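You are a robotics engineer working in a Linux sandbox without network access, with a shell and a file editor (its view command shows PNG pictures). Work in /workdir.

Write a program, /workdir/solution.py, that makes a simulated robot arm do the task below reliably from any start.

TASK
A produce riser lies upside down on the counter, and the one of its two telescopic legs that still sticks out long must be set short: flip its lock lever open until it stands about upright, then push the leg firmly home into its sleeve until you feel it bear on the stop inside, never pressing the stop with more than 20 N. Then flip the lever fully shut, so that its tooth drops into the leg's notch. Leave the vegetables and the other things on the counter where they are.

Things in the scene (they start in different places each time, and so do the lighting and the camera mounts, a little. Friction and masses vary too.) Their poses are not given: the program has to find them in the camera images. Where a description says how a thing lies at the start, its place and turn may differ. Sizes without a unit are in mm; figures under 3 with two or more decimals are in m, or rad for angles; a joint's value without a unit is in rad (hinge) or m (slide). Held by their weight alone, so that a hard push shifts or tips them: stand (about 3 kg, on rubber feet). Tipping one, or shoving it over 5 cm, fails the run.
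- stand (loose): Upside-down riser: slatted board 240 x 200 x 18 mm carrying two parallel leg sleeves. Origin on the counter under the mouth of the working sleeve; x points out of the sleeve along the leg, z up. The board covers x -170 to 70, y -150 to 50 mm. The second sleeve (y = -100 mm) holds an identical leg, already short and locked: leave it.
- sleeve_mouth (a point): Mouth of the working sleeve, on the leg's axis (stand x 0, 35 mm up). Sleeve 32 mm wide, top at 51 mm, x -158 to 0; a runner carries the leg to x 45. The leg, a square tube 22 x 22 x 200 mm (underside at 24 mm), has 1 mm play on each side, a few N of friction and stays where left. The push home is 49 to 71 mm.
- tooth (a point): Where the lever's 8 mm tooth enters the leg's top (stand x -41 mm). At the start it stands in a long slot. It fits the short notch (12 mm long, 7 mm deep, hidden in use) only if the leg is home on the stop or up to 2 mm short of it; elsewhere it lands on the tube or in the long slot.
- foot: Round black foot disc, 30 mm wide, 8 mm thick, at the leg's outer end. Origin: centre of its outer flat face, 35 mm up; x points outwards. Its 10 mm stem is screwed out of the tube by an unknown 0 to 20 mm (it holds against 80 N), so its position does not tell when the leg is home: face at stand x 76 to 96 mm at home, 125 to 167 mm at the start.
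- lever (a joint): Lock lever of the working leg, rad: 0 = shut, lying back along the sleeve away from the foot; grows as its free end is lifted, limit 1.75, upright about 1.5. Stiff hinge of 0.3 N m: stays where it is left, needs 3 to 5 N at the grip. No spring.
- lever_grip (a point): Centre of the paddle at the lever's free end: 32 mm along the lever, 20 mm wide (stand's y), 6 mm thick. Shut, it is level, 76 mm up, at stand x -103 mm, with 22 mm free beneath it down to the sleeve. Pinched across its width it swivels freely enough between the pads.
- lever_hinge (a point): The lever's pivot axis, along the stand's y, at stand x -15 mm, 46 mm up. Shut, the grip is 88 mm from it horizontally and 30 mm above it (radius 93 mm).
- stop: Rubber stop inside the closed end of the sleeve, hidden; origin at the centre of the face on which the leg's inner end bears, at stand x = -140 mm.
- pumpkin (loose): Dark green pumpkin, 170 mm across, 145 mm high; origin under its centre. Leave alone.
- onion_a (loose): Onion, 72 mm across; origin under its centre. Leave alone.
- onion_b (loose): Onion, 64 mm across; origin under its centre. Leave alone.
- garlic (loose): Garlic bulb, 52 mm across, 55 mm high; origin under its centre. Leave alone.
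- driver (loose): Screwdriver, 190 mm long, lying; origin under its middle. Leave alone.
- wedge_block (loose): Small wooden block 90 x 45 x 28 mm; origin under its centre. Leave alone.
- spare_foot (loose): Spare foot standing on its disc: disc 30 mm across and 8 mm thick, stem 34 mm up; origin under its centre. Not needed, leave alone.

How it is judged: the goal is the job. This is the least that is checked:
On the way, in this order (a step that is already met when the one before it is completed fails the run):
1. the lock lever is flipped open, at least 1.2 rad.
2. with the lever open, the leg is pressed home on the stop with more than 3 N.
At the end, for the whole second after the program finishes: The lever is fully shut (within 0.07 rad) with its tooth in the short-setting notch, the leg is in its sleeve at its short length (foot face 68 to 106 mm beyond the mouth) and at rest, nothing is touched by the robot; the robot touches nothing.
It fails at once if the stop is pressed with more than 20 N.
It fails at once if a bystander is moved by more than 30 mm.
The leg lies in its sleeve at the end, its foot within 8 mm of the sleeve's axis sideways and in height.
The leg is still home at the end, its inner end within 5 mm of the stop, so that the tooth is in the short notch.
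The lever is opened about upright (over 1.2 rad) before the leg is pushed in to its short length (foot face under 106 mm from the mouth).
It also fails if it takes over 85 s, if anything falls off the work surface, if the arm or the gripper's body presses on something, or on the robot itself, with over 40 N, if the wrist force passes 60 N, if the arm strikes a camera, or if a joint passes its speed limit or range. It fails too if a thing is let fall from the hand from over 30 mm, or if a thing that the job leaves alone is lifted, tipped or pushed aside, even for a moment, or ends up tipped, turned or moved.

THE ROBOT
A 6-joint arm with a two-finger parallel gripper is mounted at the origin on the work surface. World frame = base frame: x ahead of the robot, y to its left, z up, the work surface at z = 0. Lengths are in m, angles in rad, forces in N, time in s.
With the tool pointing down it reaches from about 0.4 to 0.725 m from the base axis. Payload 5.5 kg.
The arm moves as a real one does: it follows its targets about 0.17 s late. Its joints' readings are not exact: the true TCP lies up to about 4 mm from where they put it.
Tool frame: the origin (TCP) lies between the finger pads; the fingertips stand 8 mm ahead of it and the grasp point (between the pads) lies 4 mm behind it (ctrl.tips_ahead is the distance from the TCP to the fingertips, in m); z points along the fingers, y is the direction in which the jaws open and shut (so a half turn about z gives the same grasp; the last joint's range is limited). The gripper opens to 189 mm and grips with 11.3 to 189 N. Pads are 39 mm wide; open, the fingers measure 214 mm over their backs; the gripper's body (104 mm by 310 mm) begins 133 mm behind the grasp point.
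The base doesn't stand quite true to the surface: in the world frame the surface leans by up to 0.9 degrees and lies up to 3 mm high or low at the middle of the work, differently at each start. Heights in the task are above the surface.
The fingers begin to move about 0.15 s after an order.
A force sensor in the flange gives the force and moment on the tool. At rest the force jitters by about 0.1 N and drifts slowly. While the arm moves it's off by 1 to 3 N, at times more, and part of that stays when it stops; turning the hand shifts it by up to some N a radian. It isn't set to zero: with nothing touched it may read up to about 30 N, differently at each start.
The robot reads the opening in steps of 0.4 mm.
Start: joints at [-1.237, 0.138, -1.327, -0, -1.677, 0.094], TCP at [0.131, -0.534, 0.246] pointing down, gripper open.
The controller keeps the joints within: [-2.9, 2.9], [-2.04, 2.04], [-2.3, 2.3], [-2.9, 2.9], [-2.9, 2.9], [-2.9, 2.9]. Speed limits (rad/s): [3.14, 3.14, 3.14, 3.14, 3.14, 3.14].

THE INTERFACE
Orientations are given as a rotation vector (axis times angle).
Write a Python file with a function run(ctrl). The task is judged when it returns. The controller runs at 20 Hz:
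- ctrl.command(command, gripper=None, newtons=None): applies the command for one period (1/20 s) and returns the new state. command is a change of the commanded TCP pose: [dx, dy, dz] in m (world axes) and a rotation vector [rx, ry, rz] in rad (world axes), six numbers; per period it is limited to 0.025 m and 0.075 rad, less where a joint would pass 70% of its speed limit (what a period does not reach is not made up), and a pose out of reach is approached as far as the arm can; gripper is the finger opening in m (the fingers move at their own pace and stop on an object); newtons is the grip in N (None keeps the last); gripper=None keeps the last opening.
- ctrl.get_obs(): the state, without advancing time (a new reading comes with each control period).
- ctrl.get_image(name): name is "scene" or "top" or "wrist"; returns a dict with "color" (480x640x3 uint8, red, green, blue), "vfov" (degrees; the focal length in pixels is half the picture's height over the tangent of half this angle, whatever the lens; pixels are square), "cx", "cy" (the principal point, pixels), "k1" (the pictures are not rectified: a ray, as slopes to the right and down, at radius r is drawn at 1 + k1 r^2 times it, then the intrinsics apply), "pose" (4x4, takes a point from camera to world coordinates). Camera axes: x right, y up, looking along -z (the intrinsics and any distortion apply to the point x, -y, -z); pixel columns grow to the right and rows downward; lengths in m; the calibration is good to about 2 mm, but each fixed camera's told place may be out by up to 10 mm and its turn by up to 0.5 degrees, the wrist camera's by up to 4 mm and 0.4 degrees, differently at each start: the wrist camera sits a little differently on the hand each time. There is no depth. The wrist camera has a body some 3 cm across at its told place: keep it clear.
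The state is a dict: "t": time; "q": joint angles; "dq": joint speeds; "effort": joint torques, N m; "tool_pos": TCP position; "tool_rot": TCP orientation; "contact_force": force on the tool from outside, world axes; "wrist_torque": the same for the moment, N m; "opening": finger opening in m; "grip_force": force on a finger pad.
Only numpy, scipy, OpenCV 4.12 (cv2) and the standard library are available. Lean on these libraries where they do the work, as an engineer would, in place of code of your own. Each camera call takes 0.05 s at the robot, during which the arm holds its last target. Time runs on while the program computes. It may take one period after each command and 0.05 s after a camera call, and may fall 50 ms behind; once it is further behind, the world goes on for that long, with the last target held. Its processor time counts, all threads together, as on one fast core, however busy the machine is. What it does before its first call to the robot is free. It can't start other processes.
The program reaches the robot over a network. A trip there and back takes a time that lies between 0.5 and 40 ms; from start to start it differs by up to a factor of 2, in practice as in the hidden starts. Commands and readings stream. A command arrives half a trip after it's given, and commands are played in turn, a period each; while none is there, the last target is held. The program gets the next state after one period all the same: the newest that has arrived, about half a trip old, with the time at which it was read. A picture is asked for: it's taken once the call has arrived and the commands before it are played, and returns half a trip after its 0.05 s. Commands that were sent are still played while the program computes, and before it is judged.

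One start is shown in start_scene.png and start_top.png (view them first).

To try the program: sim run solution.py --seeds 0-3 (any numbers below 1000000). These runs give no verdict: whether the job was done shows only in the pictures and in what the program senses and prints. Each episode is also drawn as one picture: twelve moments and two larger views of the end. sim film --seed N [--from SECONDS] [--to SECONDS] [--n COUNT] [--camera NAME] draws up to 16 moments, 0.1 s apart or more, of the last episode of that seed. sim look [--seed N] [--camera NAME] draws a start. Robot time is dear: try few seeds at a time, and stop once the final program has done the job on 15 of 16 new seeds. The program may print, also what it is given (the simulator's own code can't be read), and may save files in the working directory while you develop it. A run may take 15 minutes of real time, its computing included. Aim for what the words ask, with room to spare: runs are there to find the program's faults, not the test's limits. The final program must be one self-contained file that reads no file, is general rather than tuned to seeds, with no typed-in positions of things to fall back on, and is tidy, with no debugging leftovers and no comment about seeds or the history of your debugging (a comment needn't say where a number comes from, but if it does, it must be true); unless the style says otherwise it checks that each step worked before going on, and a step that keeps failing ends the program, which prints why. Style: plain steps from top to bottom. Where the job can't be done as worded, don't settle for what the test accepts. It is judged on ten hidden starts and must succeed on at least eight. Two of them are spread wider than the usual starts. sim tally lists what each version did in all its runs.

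View /workdir/start_scene.png

View /workdir/start_top.png

```bash
cd /workdir; ls -la; sim --help; sim run --help; sim look --help; sim film --help; nproc; python3 -c "import cv2,scipy;print(cv2.__version__,scipy.__version__)"
```

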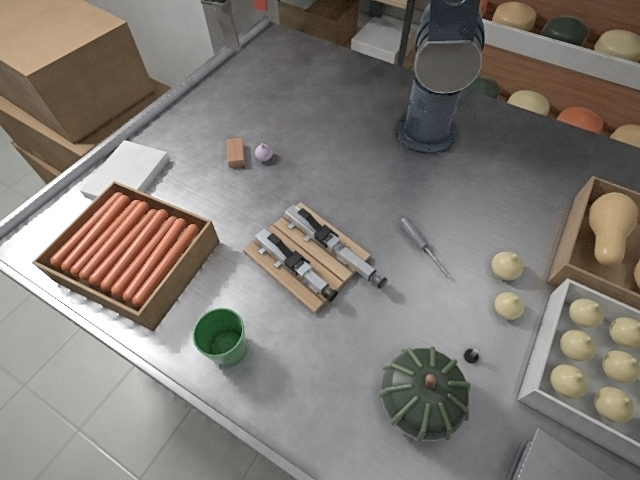

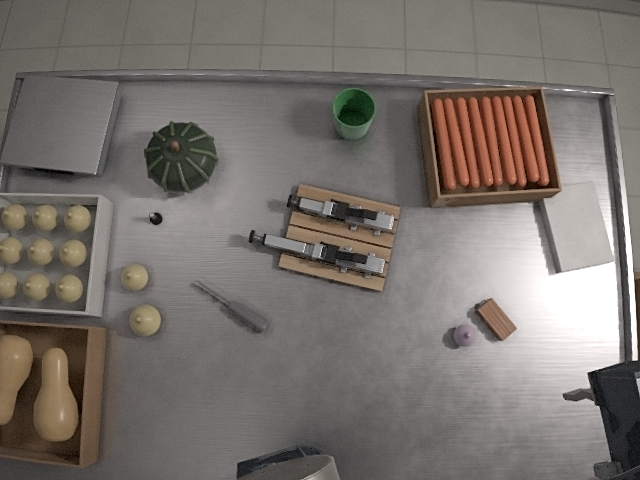

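```text
total 852
drwxr-xr-x  3 agent agent   4096 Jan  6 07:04 .
drwxr-xr-x 23 root  root    4096 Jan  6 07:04 ..
drwxr-xr-x  2 agent agent   4096 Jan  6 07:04 pics
-rw-r--r--  1 agent agent 447349 Jan  1  1970 start_scene.png
-rw-r--r--  1 agent agent 409124 Jan  1  1970 start_top.png
usage: sim [-h] {run,look,film,tally} ...

positional arguments:
  {run,look,film,tally}

options:
  -h, --help            show this help message and exit
usage: sim run [-h] [--seeds SEEDS] [--film] program

positional arguments:
  program

options:
  -h, --help     show this help message and exit
  --seeds SEEDS
  --film
usage: sim look [-h] [--seed SEED] [--camera CAMERA]

options:
  -h, --help       show this help message and exit
  --seed SEED
  --camera CAMERA
usage: sim film [-h] [--seed SEED] [--from START] [--to STOP] [--n N]
                [--camera CAMERA]

options:
  -h, --help       show this help message and exit
  --seed SEED
  --from START
  --to STOP
  --n N
  --camera CAMERA
4
4.12.0 1.16.1
```

```bash
cd /workdir; for s in 0 1 2 3 4 5 6 7 8 9 10 11; do sim look --seed $s --camera top; done; sim look --seed 0 --camera wrist; ls -la pics
```

```text
picture: /workdir/pics/look_1.png
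picture: /workdir/pics/look_2.png
picture: /workdir/pics/look_3.png
picture: /workdir/pics/look_4.png
picture: /workdir/pics/look_5.png
picture: /workdir/pics/look_6.png
picture: /workdir/pics/look_7.png
picture: /workdir/pics/look_8.png
picture: /workdir/pics/look_9.png
picture: /workdir/pics/look_10.png
picture: /workdir/pics/look_11.png
picture: /workdir/pics/look_12.png
picture: /workdir/pics/look_13.png
total 5196
drwxr-xr-x 2 agent agent   4096 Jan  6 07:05 .
drwxr-xr-x 3 agent agent   4096 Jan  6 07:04 ..
-rw-r--r-- 1 agent agent 409740 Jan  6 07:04 look_1.png
-rw-r--r-- 1 agent agent 407106 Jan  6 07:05 look_10.png
-rw-r--r-- 1 agent agent 407611 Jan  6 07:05 look_11.png
-rw-r--r-- 1 agent agent 405423 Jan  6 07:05 look_12.png
-rw-r--r-- 1 agent agent 353597 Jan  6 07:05 look_13.png
-rw-r--r-- 1 agent agent 408015 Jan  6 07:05 look_2.png
-rw-r--r-- 1 agent agent 418915 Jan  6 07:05 look_3.png
-rw-r--r-- 1 agent agent 410205 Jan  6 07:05 look_4.png
-rw-r--r-- 1 agent agent 406735 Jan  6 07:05 look_5.png
-rw-r--r-- 1 agent agent 419767 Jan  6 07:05 look_6.png
-rw-r--r-- 1 agent agent 398248 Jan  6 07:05 look_7.png
-rw-r--r-- 1 agent agent 410881 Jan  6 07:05 look_8.png
-rw-r--r-- 1 agent agent 422289 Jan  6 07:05 look_9.png
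```

```bash
cd /workdir; python3 -c "
import cv2,numpy as np
im=[cv2.imread(f'pics/look_{i}.png') for i in range(1,13)]
cv2.imwrite('m.png',np.vstack([np.hstack(im[i:i+3]) for i in range(0,12,3)]))"
```

View /workdir/m.png

View /workdir/pics/look_13.png

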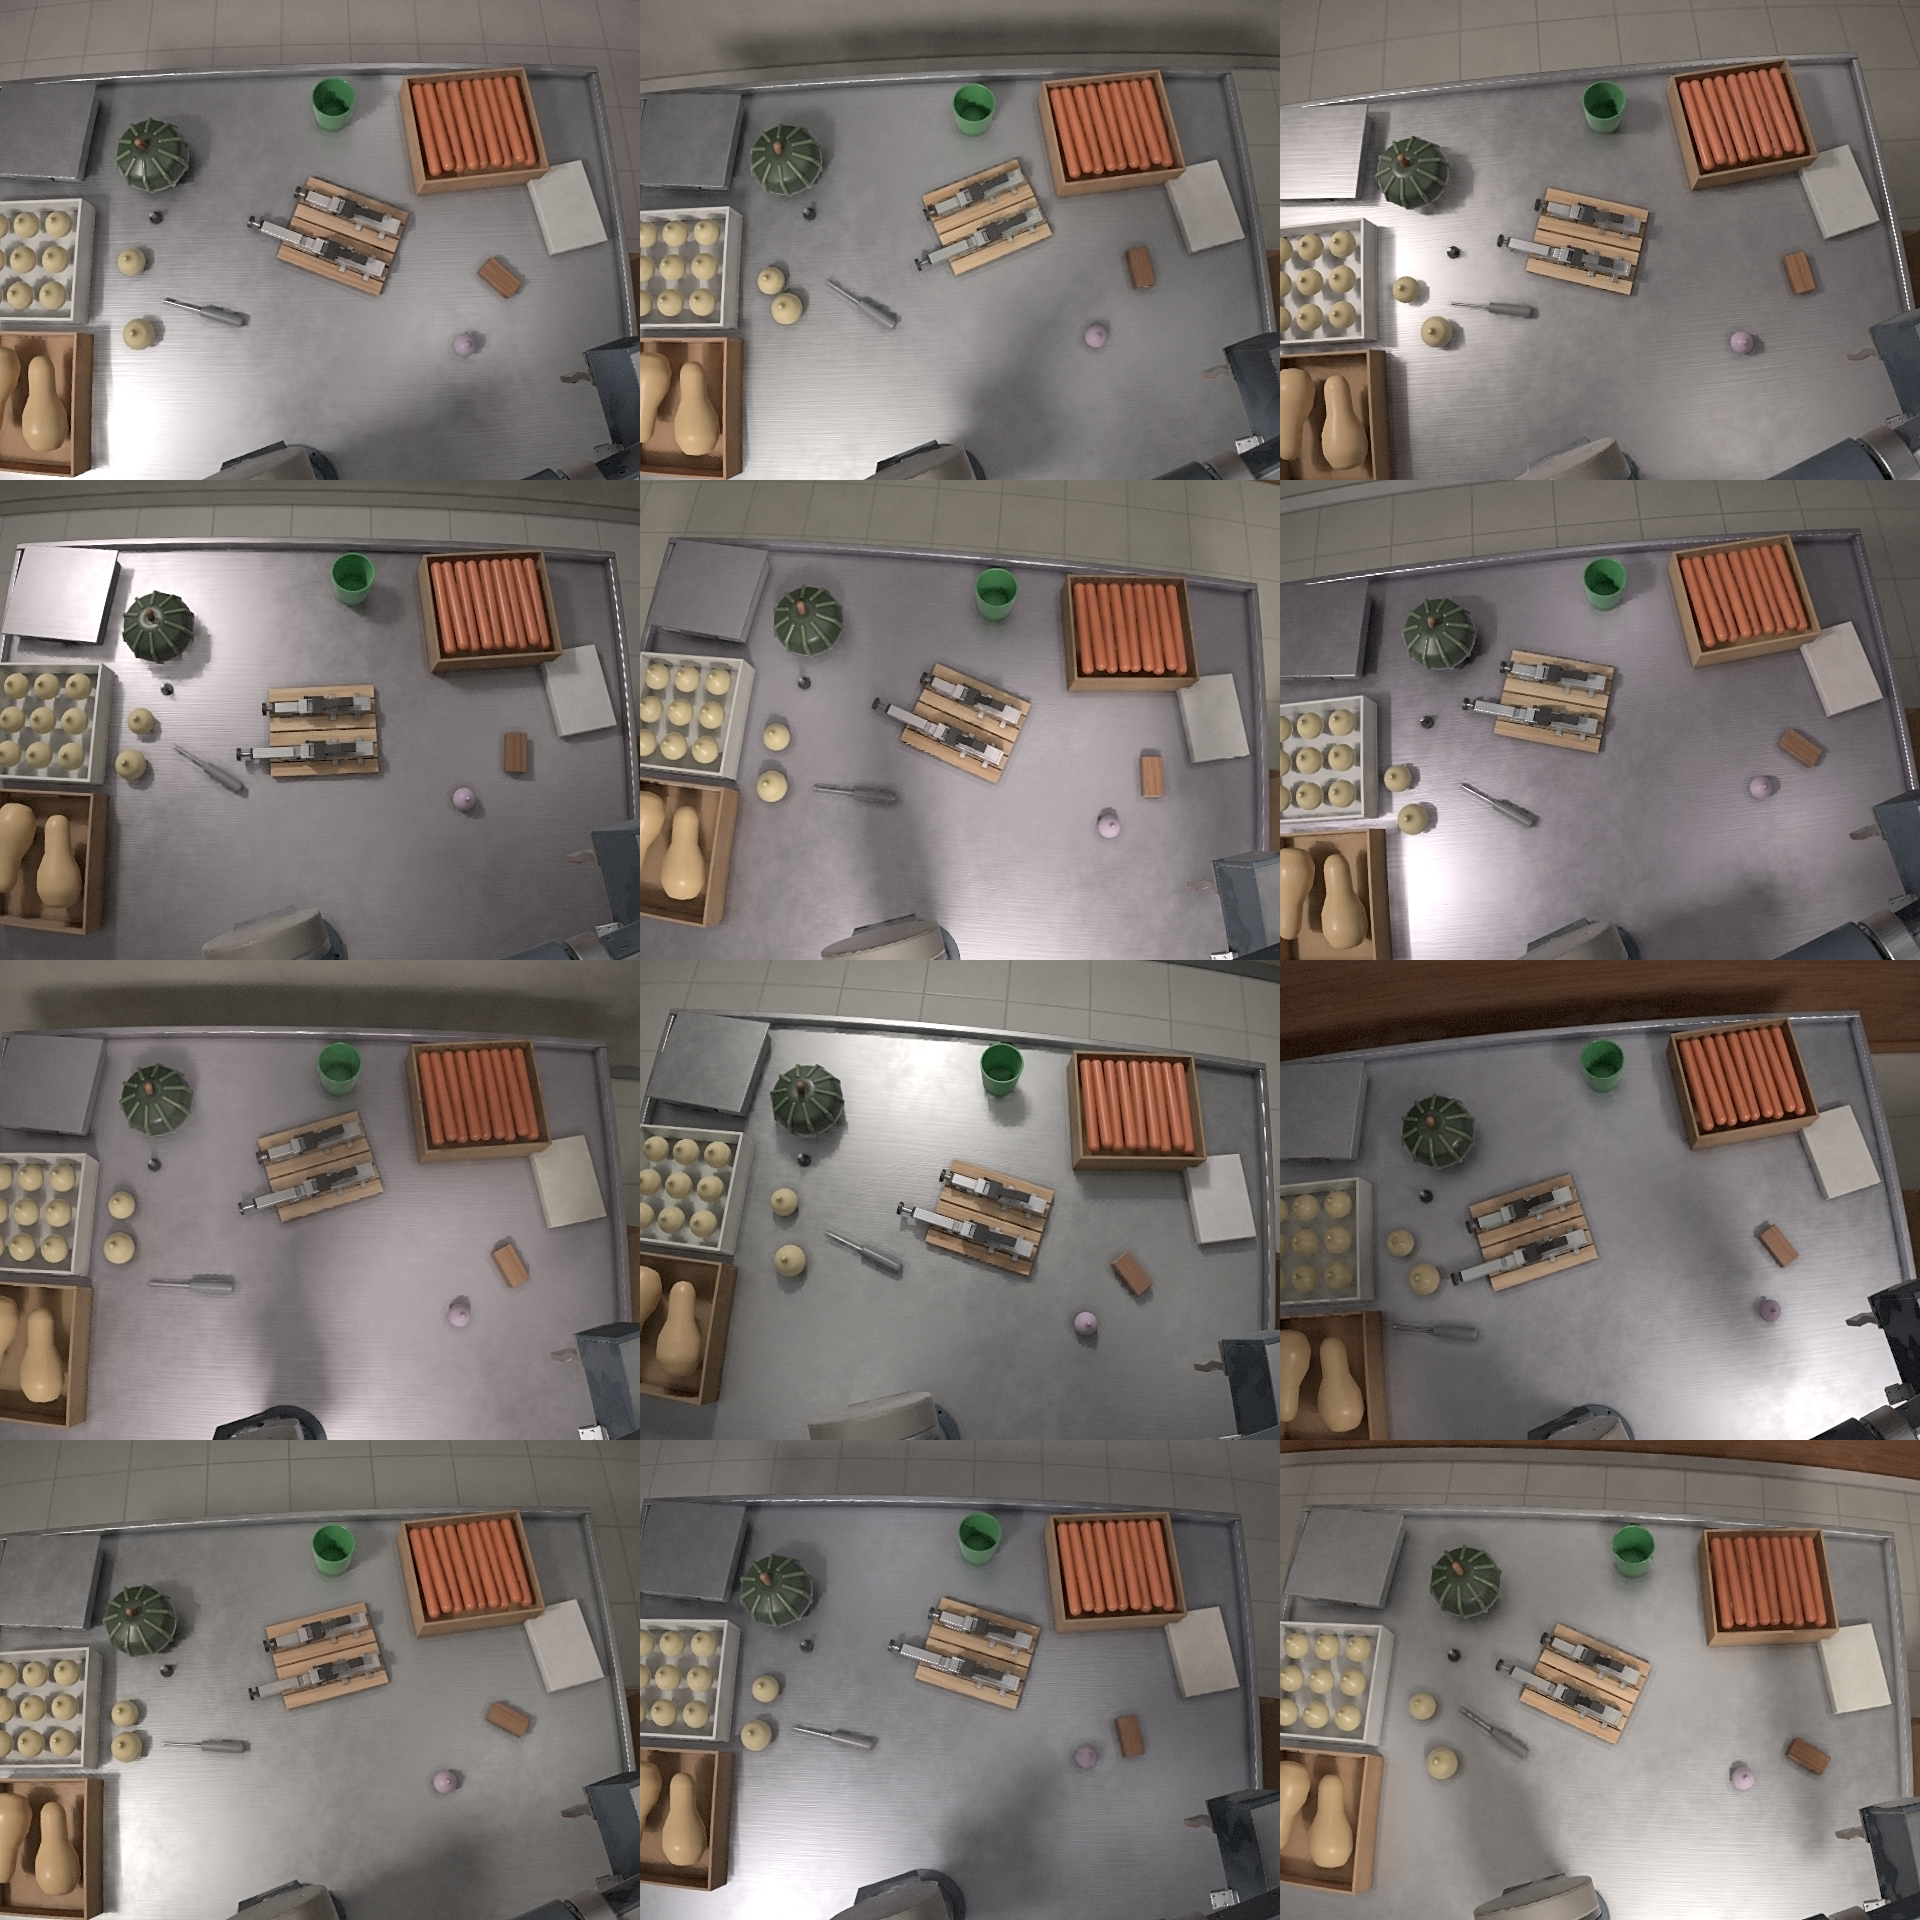

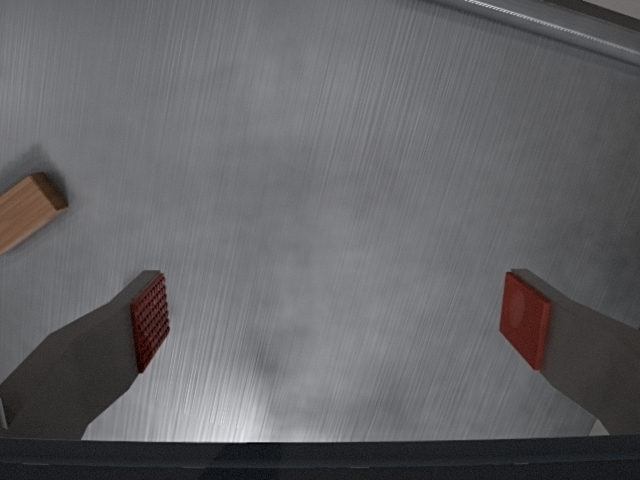

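```bash
cd /workdir; mkdir -p d; cat > probe.py <<'E'
import numpy as np, cv2, pickle, time
from scipy.spatial.transform import Rotation as R
np.set_printoptions(precision=4,suppress=True)
def run(ctrl):
    o=ctrl.get_obs(); print(o, ctrl.tips_ahead, [a for a in dir(ctrl) if a[0]!='_'])
    D={}
    for n in ('scene','top','wrist'):
        im=ctrl.get_image(n); D[n]=im; print(n,{k:v for k,v in im.items() if k!='color'})
    T=np.eye(4);T[:3,:3]=R.from_rotvec(o['tool_rot']).as_matrix();T[:3,3]=o['tool_pos']
    print(T); print(np.linalg.inv(T)@D['wrist']['pose'])
    pickle.dump(D,open('d/probe0.pkl','wb'))
E
sim run probe.py --seeds 0
```

```text
seed 0: ran (1.57 s)
  peaks (forces smoothed over 0.04 s; joint_speed as a share of its limit): {'wrist_N': 0.06, 'joint_speed': 0.0}
  printed:
    {'t': 0.0, 'q': array([-1.2374,  0.138 , -1.3278,  0.0001, -1.6767,  0.0936]), 'dq': array([ 0.001 , -0.0006, -0.0019, -0.0008, -0.0017,  0.    ]), 'effort': array([ -0.165 , -53.3832,  44.2447,  -2.6512,   0.0098,   0.0062]), 'tool_pos': array([ 0.1306, -0.5341,  0.246 ]), 'tool_rot': array([-2.4708,  1.9394,  0.0011]), 'contact_force': array([  7.526 ,  14.1888, -23.7486]), 'wrist_torque': array([ 0.4886, -0.0326,  0.1366]), 'grip_force': 0.0, 'opening': 0.188672} 0.008 ['MotionError', 'command', 'get_image', 'get_obs', 'tips_ahead']
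    scene {'vfov': 60.656064775338166, 'cx': 326.7872647689604, 'cy': 230.69124959551434, 'k1': 0.012014503757409555, 'pose': array([[-0.5528, -0.7026,  0.448 ,  0.9557],
           [ 0.8331, -0.4773,  0.2794,  0.2168],
           [ 0.0175,  0.5277,  0.8492,  0.8981],
           [ 0.    ,  0.    ,  0.    ,  1.    ]])}
    top {'vfov': 48.09472725079015, 'cx': 323.37325374551307, 'cy': 234.58659206342222, 'k1': -0.15943859046509168, 'pose': array([[-0.0273,  0.9752, -0.2196,  0.2874],
           [-0.9996, -0.029 , -0.0046, -0.0771],
           [-0.0109,  0.2194,  0.9756,  1.1923],
           [ 0.    ,  0.    ,  0.    ,  1.    ]])}
    wrist {'vfov': 54.590975085484054, 'cx': 312.27067970248225, 'cy': 245.8407185936581, 'k1': -0.061551409639154335, 'pose': array([[-0.9716,  0.2283,  0.0626,  0.1651],
           [-0.2367, -0.9369, -0.2572, -0.6253],
           [-0.0001, -0.2647,  0.9643,  0.48  ],
           [ 0.    ,  0.    ,  0.    ,  1.    ]])}
    [[ 0.2375 -0.9714 -0.0002  0.1306]
     [-0.9714 -0.2375  0.0009 -0.5341]
     [-0.0009 -0.     -1.      0.246 ]
     [ 0.      0.      0.      1.    ]]
    [[-0.0008  0.9646  0.2638  0.0966]
     [ 1.      0.0008  0.0002 -0.0118]
     [ 0.      0.2638 -0.9646 -0.2341]
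     [ 0.      0.      0.      1.    ]]
1 run
```

```bash
cd /workdir; cat > off0.py <<'E'
import numpy as np, cv2, pickle
D=pickle.load(open('d/probe0.pkl','rb'))
def project(im,P):
    T=im['pose'];c=(P-T[:3,3])@T[:3,:3]
    xy=np.stack([c[...,0],-c[...,1]],-1)/-c[...,2:3]
    xy=xy*(1+im['k1']*(xy**2).sum(-1,keepdims=True))
    return xy*240/np.tan(np.radians(im['vfov']/2))+[im['cx'],im['cy']]
xs=np.arange(0.25,0.9,.001);ys=np.arange(-.4,.4,.001)
X,Y=np.meshgrid(xs,ys,indexing='ij')
uv=project(D['top'],np.stack([X,Y,0*X+.018],-1)).astype('f4')
r=cv2.remap(D['top']['color'],uv,None,1)
cv2.imwrite('m.png',r[...,::-1])
E
python3 off0.py
```

View /workdir/m.png

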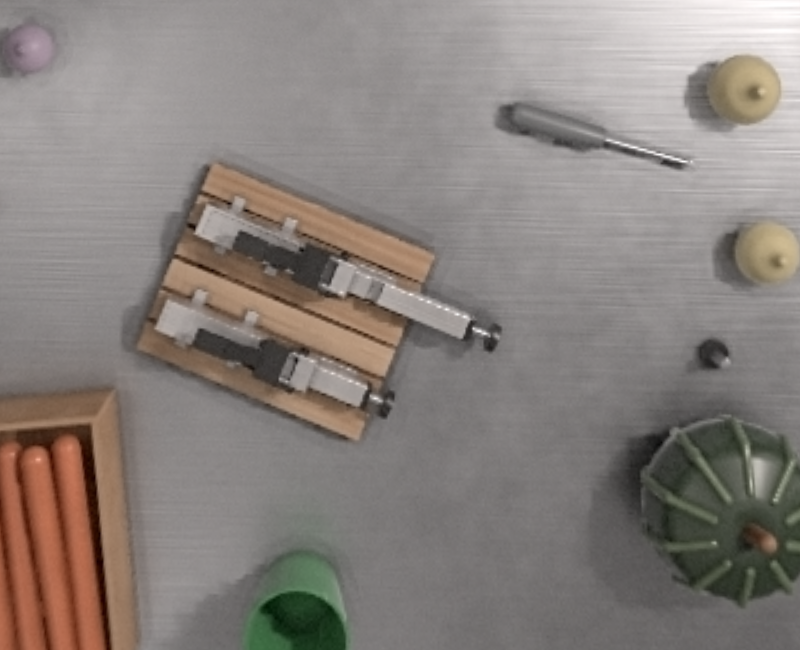

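```bash
cd /workdir; cat > probe.py <<'E'
import numpy as np, cv2, pickle, time
from scipy.spatial.transform import Rotation as R
np.set_printoptions(precision=4,suppress=True)
def run(ctrl):
    o=ctrl.get_obs()
    S=dict(p=o['tool_pos'].copy(),r=R.from_rotvec(o['tool_rot']))
    def down(yaw,tilt=0): return R.from_euler('z',yaw)*R.from_euler('x',np.pi)*R.from_euler('y',tilt)
    def go(p,r,v=.3,w=1.0,g=None):
        p0,r0=S['p'],S['r'];rv=(r*r0.inv()).as_rotvec()
        n=int(max(np.linalg.norm(p-p0)/v,np.linalg.norm(rv)/w)*20*1.5)+2
        s=np.linspace(0,1,n+1);s=s*s*(3-2*s)
        for d in np.diff(s): ctrl.command(np.r_[d*(p-p0),d*rv],gripper=g)
        S['p'],S['r']=p,r
        for i in range(12): o=ctrl.command(np.zeros(6))
        print(o['t'],o['tool_pos']-p,(R.from_rotvec(o['tool_rot'])*r.inv()).as_rotvec(),o['q'],o['contact_force'])
        return o
    yaw=np.radians(67.6);Rs=R.from_euler('z',yaw);org=np.array([.551,-.113,0])+Rs.apply([.05,.05,0])
    V=[]
    for p,y,t,g in [((-.05,-.05,.17),-np.pi,0,.189),((-.05,0,.11),-np.pi,0,.06),((.08,0,.11),-np.pi,0,.06),((-.05,-.05,.17),-np.pi/2,0,.189),((-.05,-.05,.17),0,0,.189),((-.05,0,.11),0,0,0)]:
        o=go(org+Rs.apply(p),down(yaw+y,t),g=g)
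        im=ctrl.get_image('wrist');im['obs']=o;V.append(im)
    V.append(ctrl.get_image('scene'))
    pickle.dump(V,open('d/probe1.pkl','wb'))
    for i,v in enumerate(V): cv2.imwrite(f'd/w{i}.png',v['color'][...,::-1])
E
sim run probe.py --seeds 0; python3 -c "
import cv2,numpy as np
im=[cv2.imread(f'd/w{i}.png') for i in range(6)]
cv2.imwrite('m.png',np.vstack([np.hstack(im[i:i+3]) for i in range(0,6,3)]))"
```

View /workdir/m.png

```text
seed 0: ran (15.17 s)
  peaks (forces smoothed over 0.04 s; joint_speed as a share of its limit): {'wrist_N': 4.31, 'joint_speed': 0.35}
  printed:
    3.6333 [-0.0001  0.0002  0.0003] [ 0.0002  0.0004 -0.0002] [-0.1106  0.1653 -1.4491  0.0001 -1.5275  1.8514] [  8.7257  12.7692 -24.3518]
    4.7833 [ 0.0006 -0.0003  0.0008] [-0.0009 -0.0003 -0.0001] [-0.0835  0.0521 -1.6919 -0.0009 -1.3972  1.8785] [  9.8574  12.8101 -24.0428]
    6.2333 [-0.     -0.0005  0.0004] [-0.0009  0.0002 -0.0004] [ 0.1399  0.1619 -1.574  -0.0009 -1.406   2.1022] [  9.7348  12.646  -24.3088]
    9.375 [-0.     -0.0004  0.0005] [-0.001  -0.0007  0.    ] [-0.1107  0.1642 -1.4503 -0.0009 -1.5263  0.2802] [  3.2765  13.4969 -23.7744]
    12.5167 [-0.     -0.0003  0.0004] [ 0.0005 -0.0003  0.    ] [-0.1117  0.165  -1.4493  0.0005 -1.527  -1.2916] [  3.2281   6.936  -24.1275]
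    13.6583 [ 0.0003 -0.0005  0.0008] [ 0.0006 -0.0004 -0.0001] [-0.0853  0.0516 -1.6922  0.0007 -1.3975 -1.2652] [  3.1831   5.8879 -23.7499]
seed 0 drawn, picture: /workdir/pics/film_2_0.png
1 run
```

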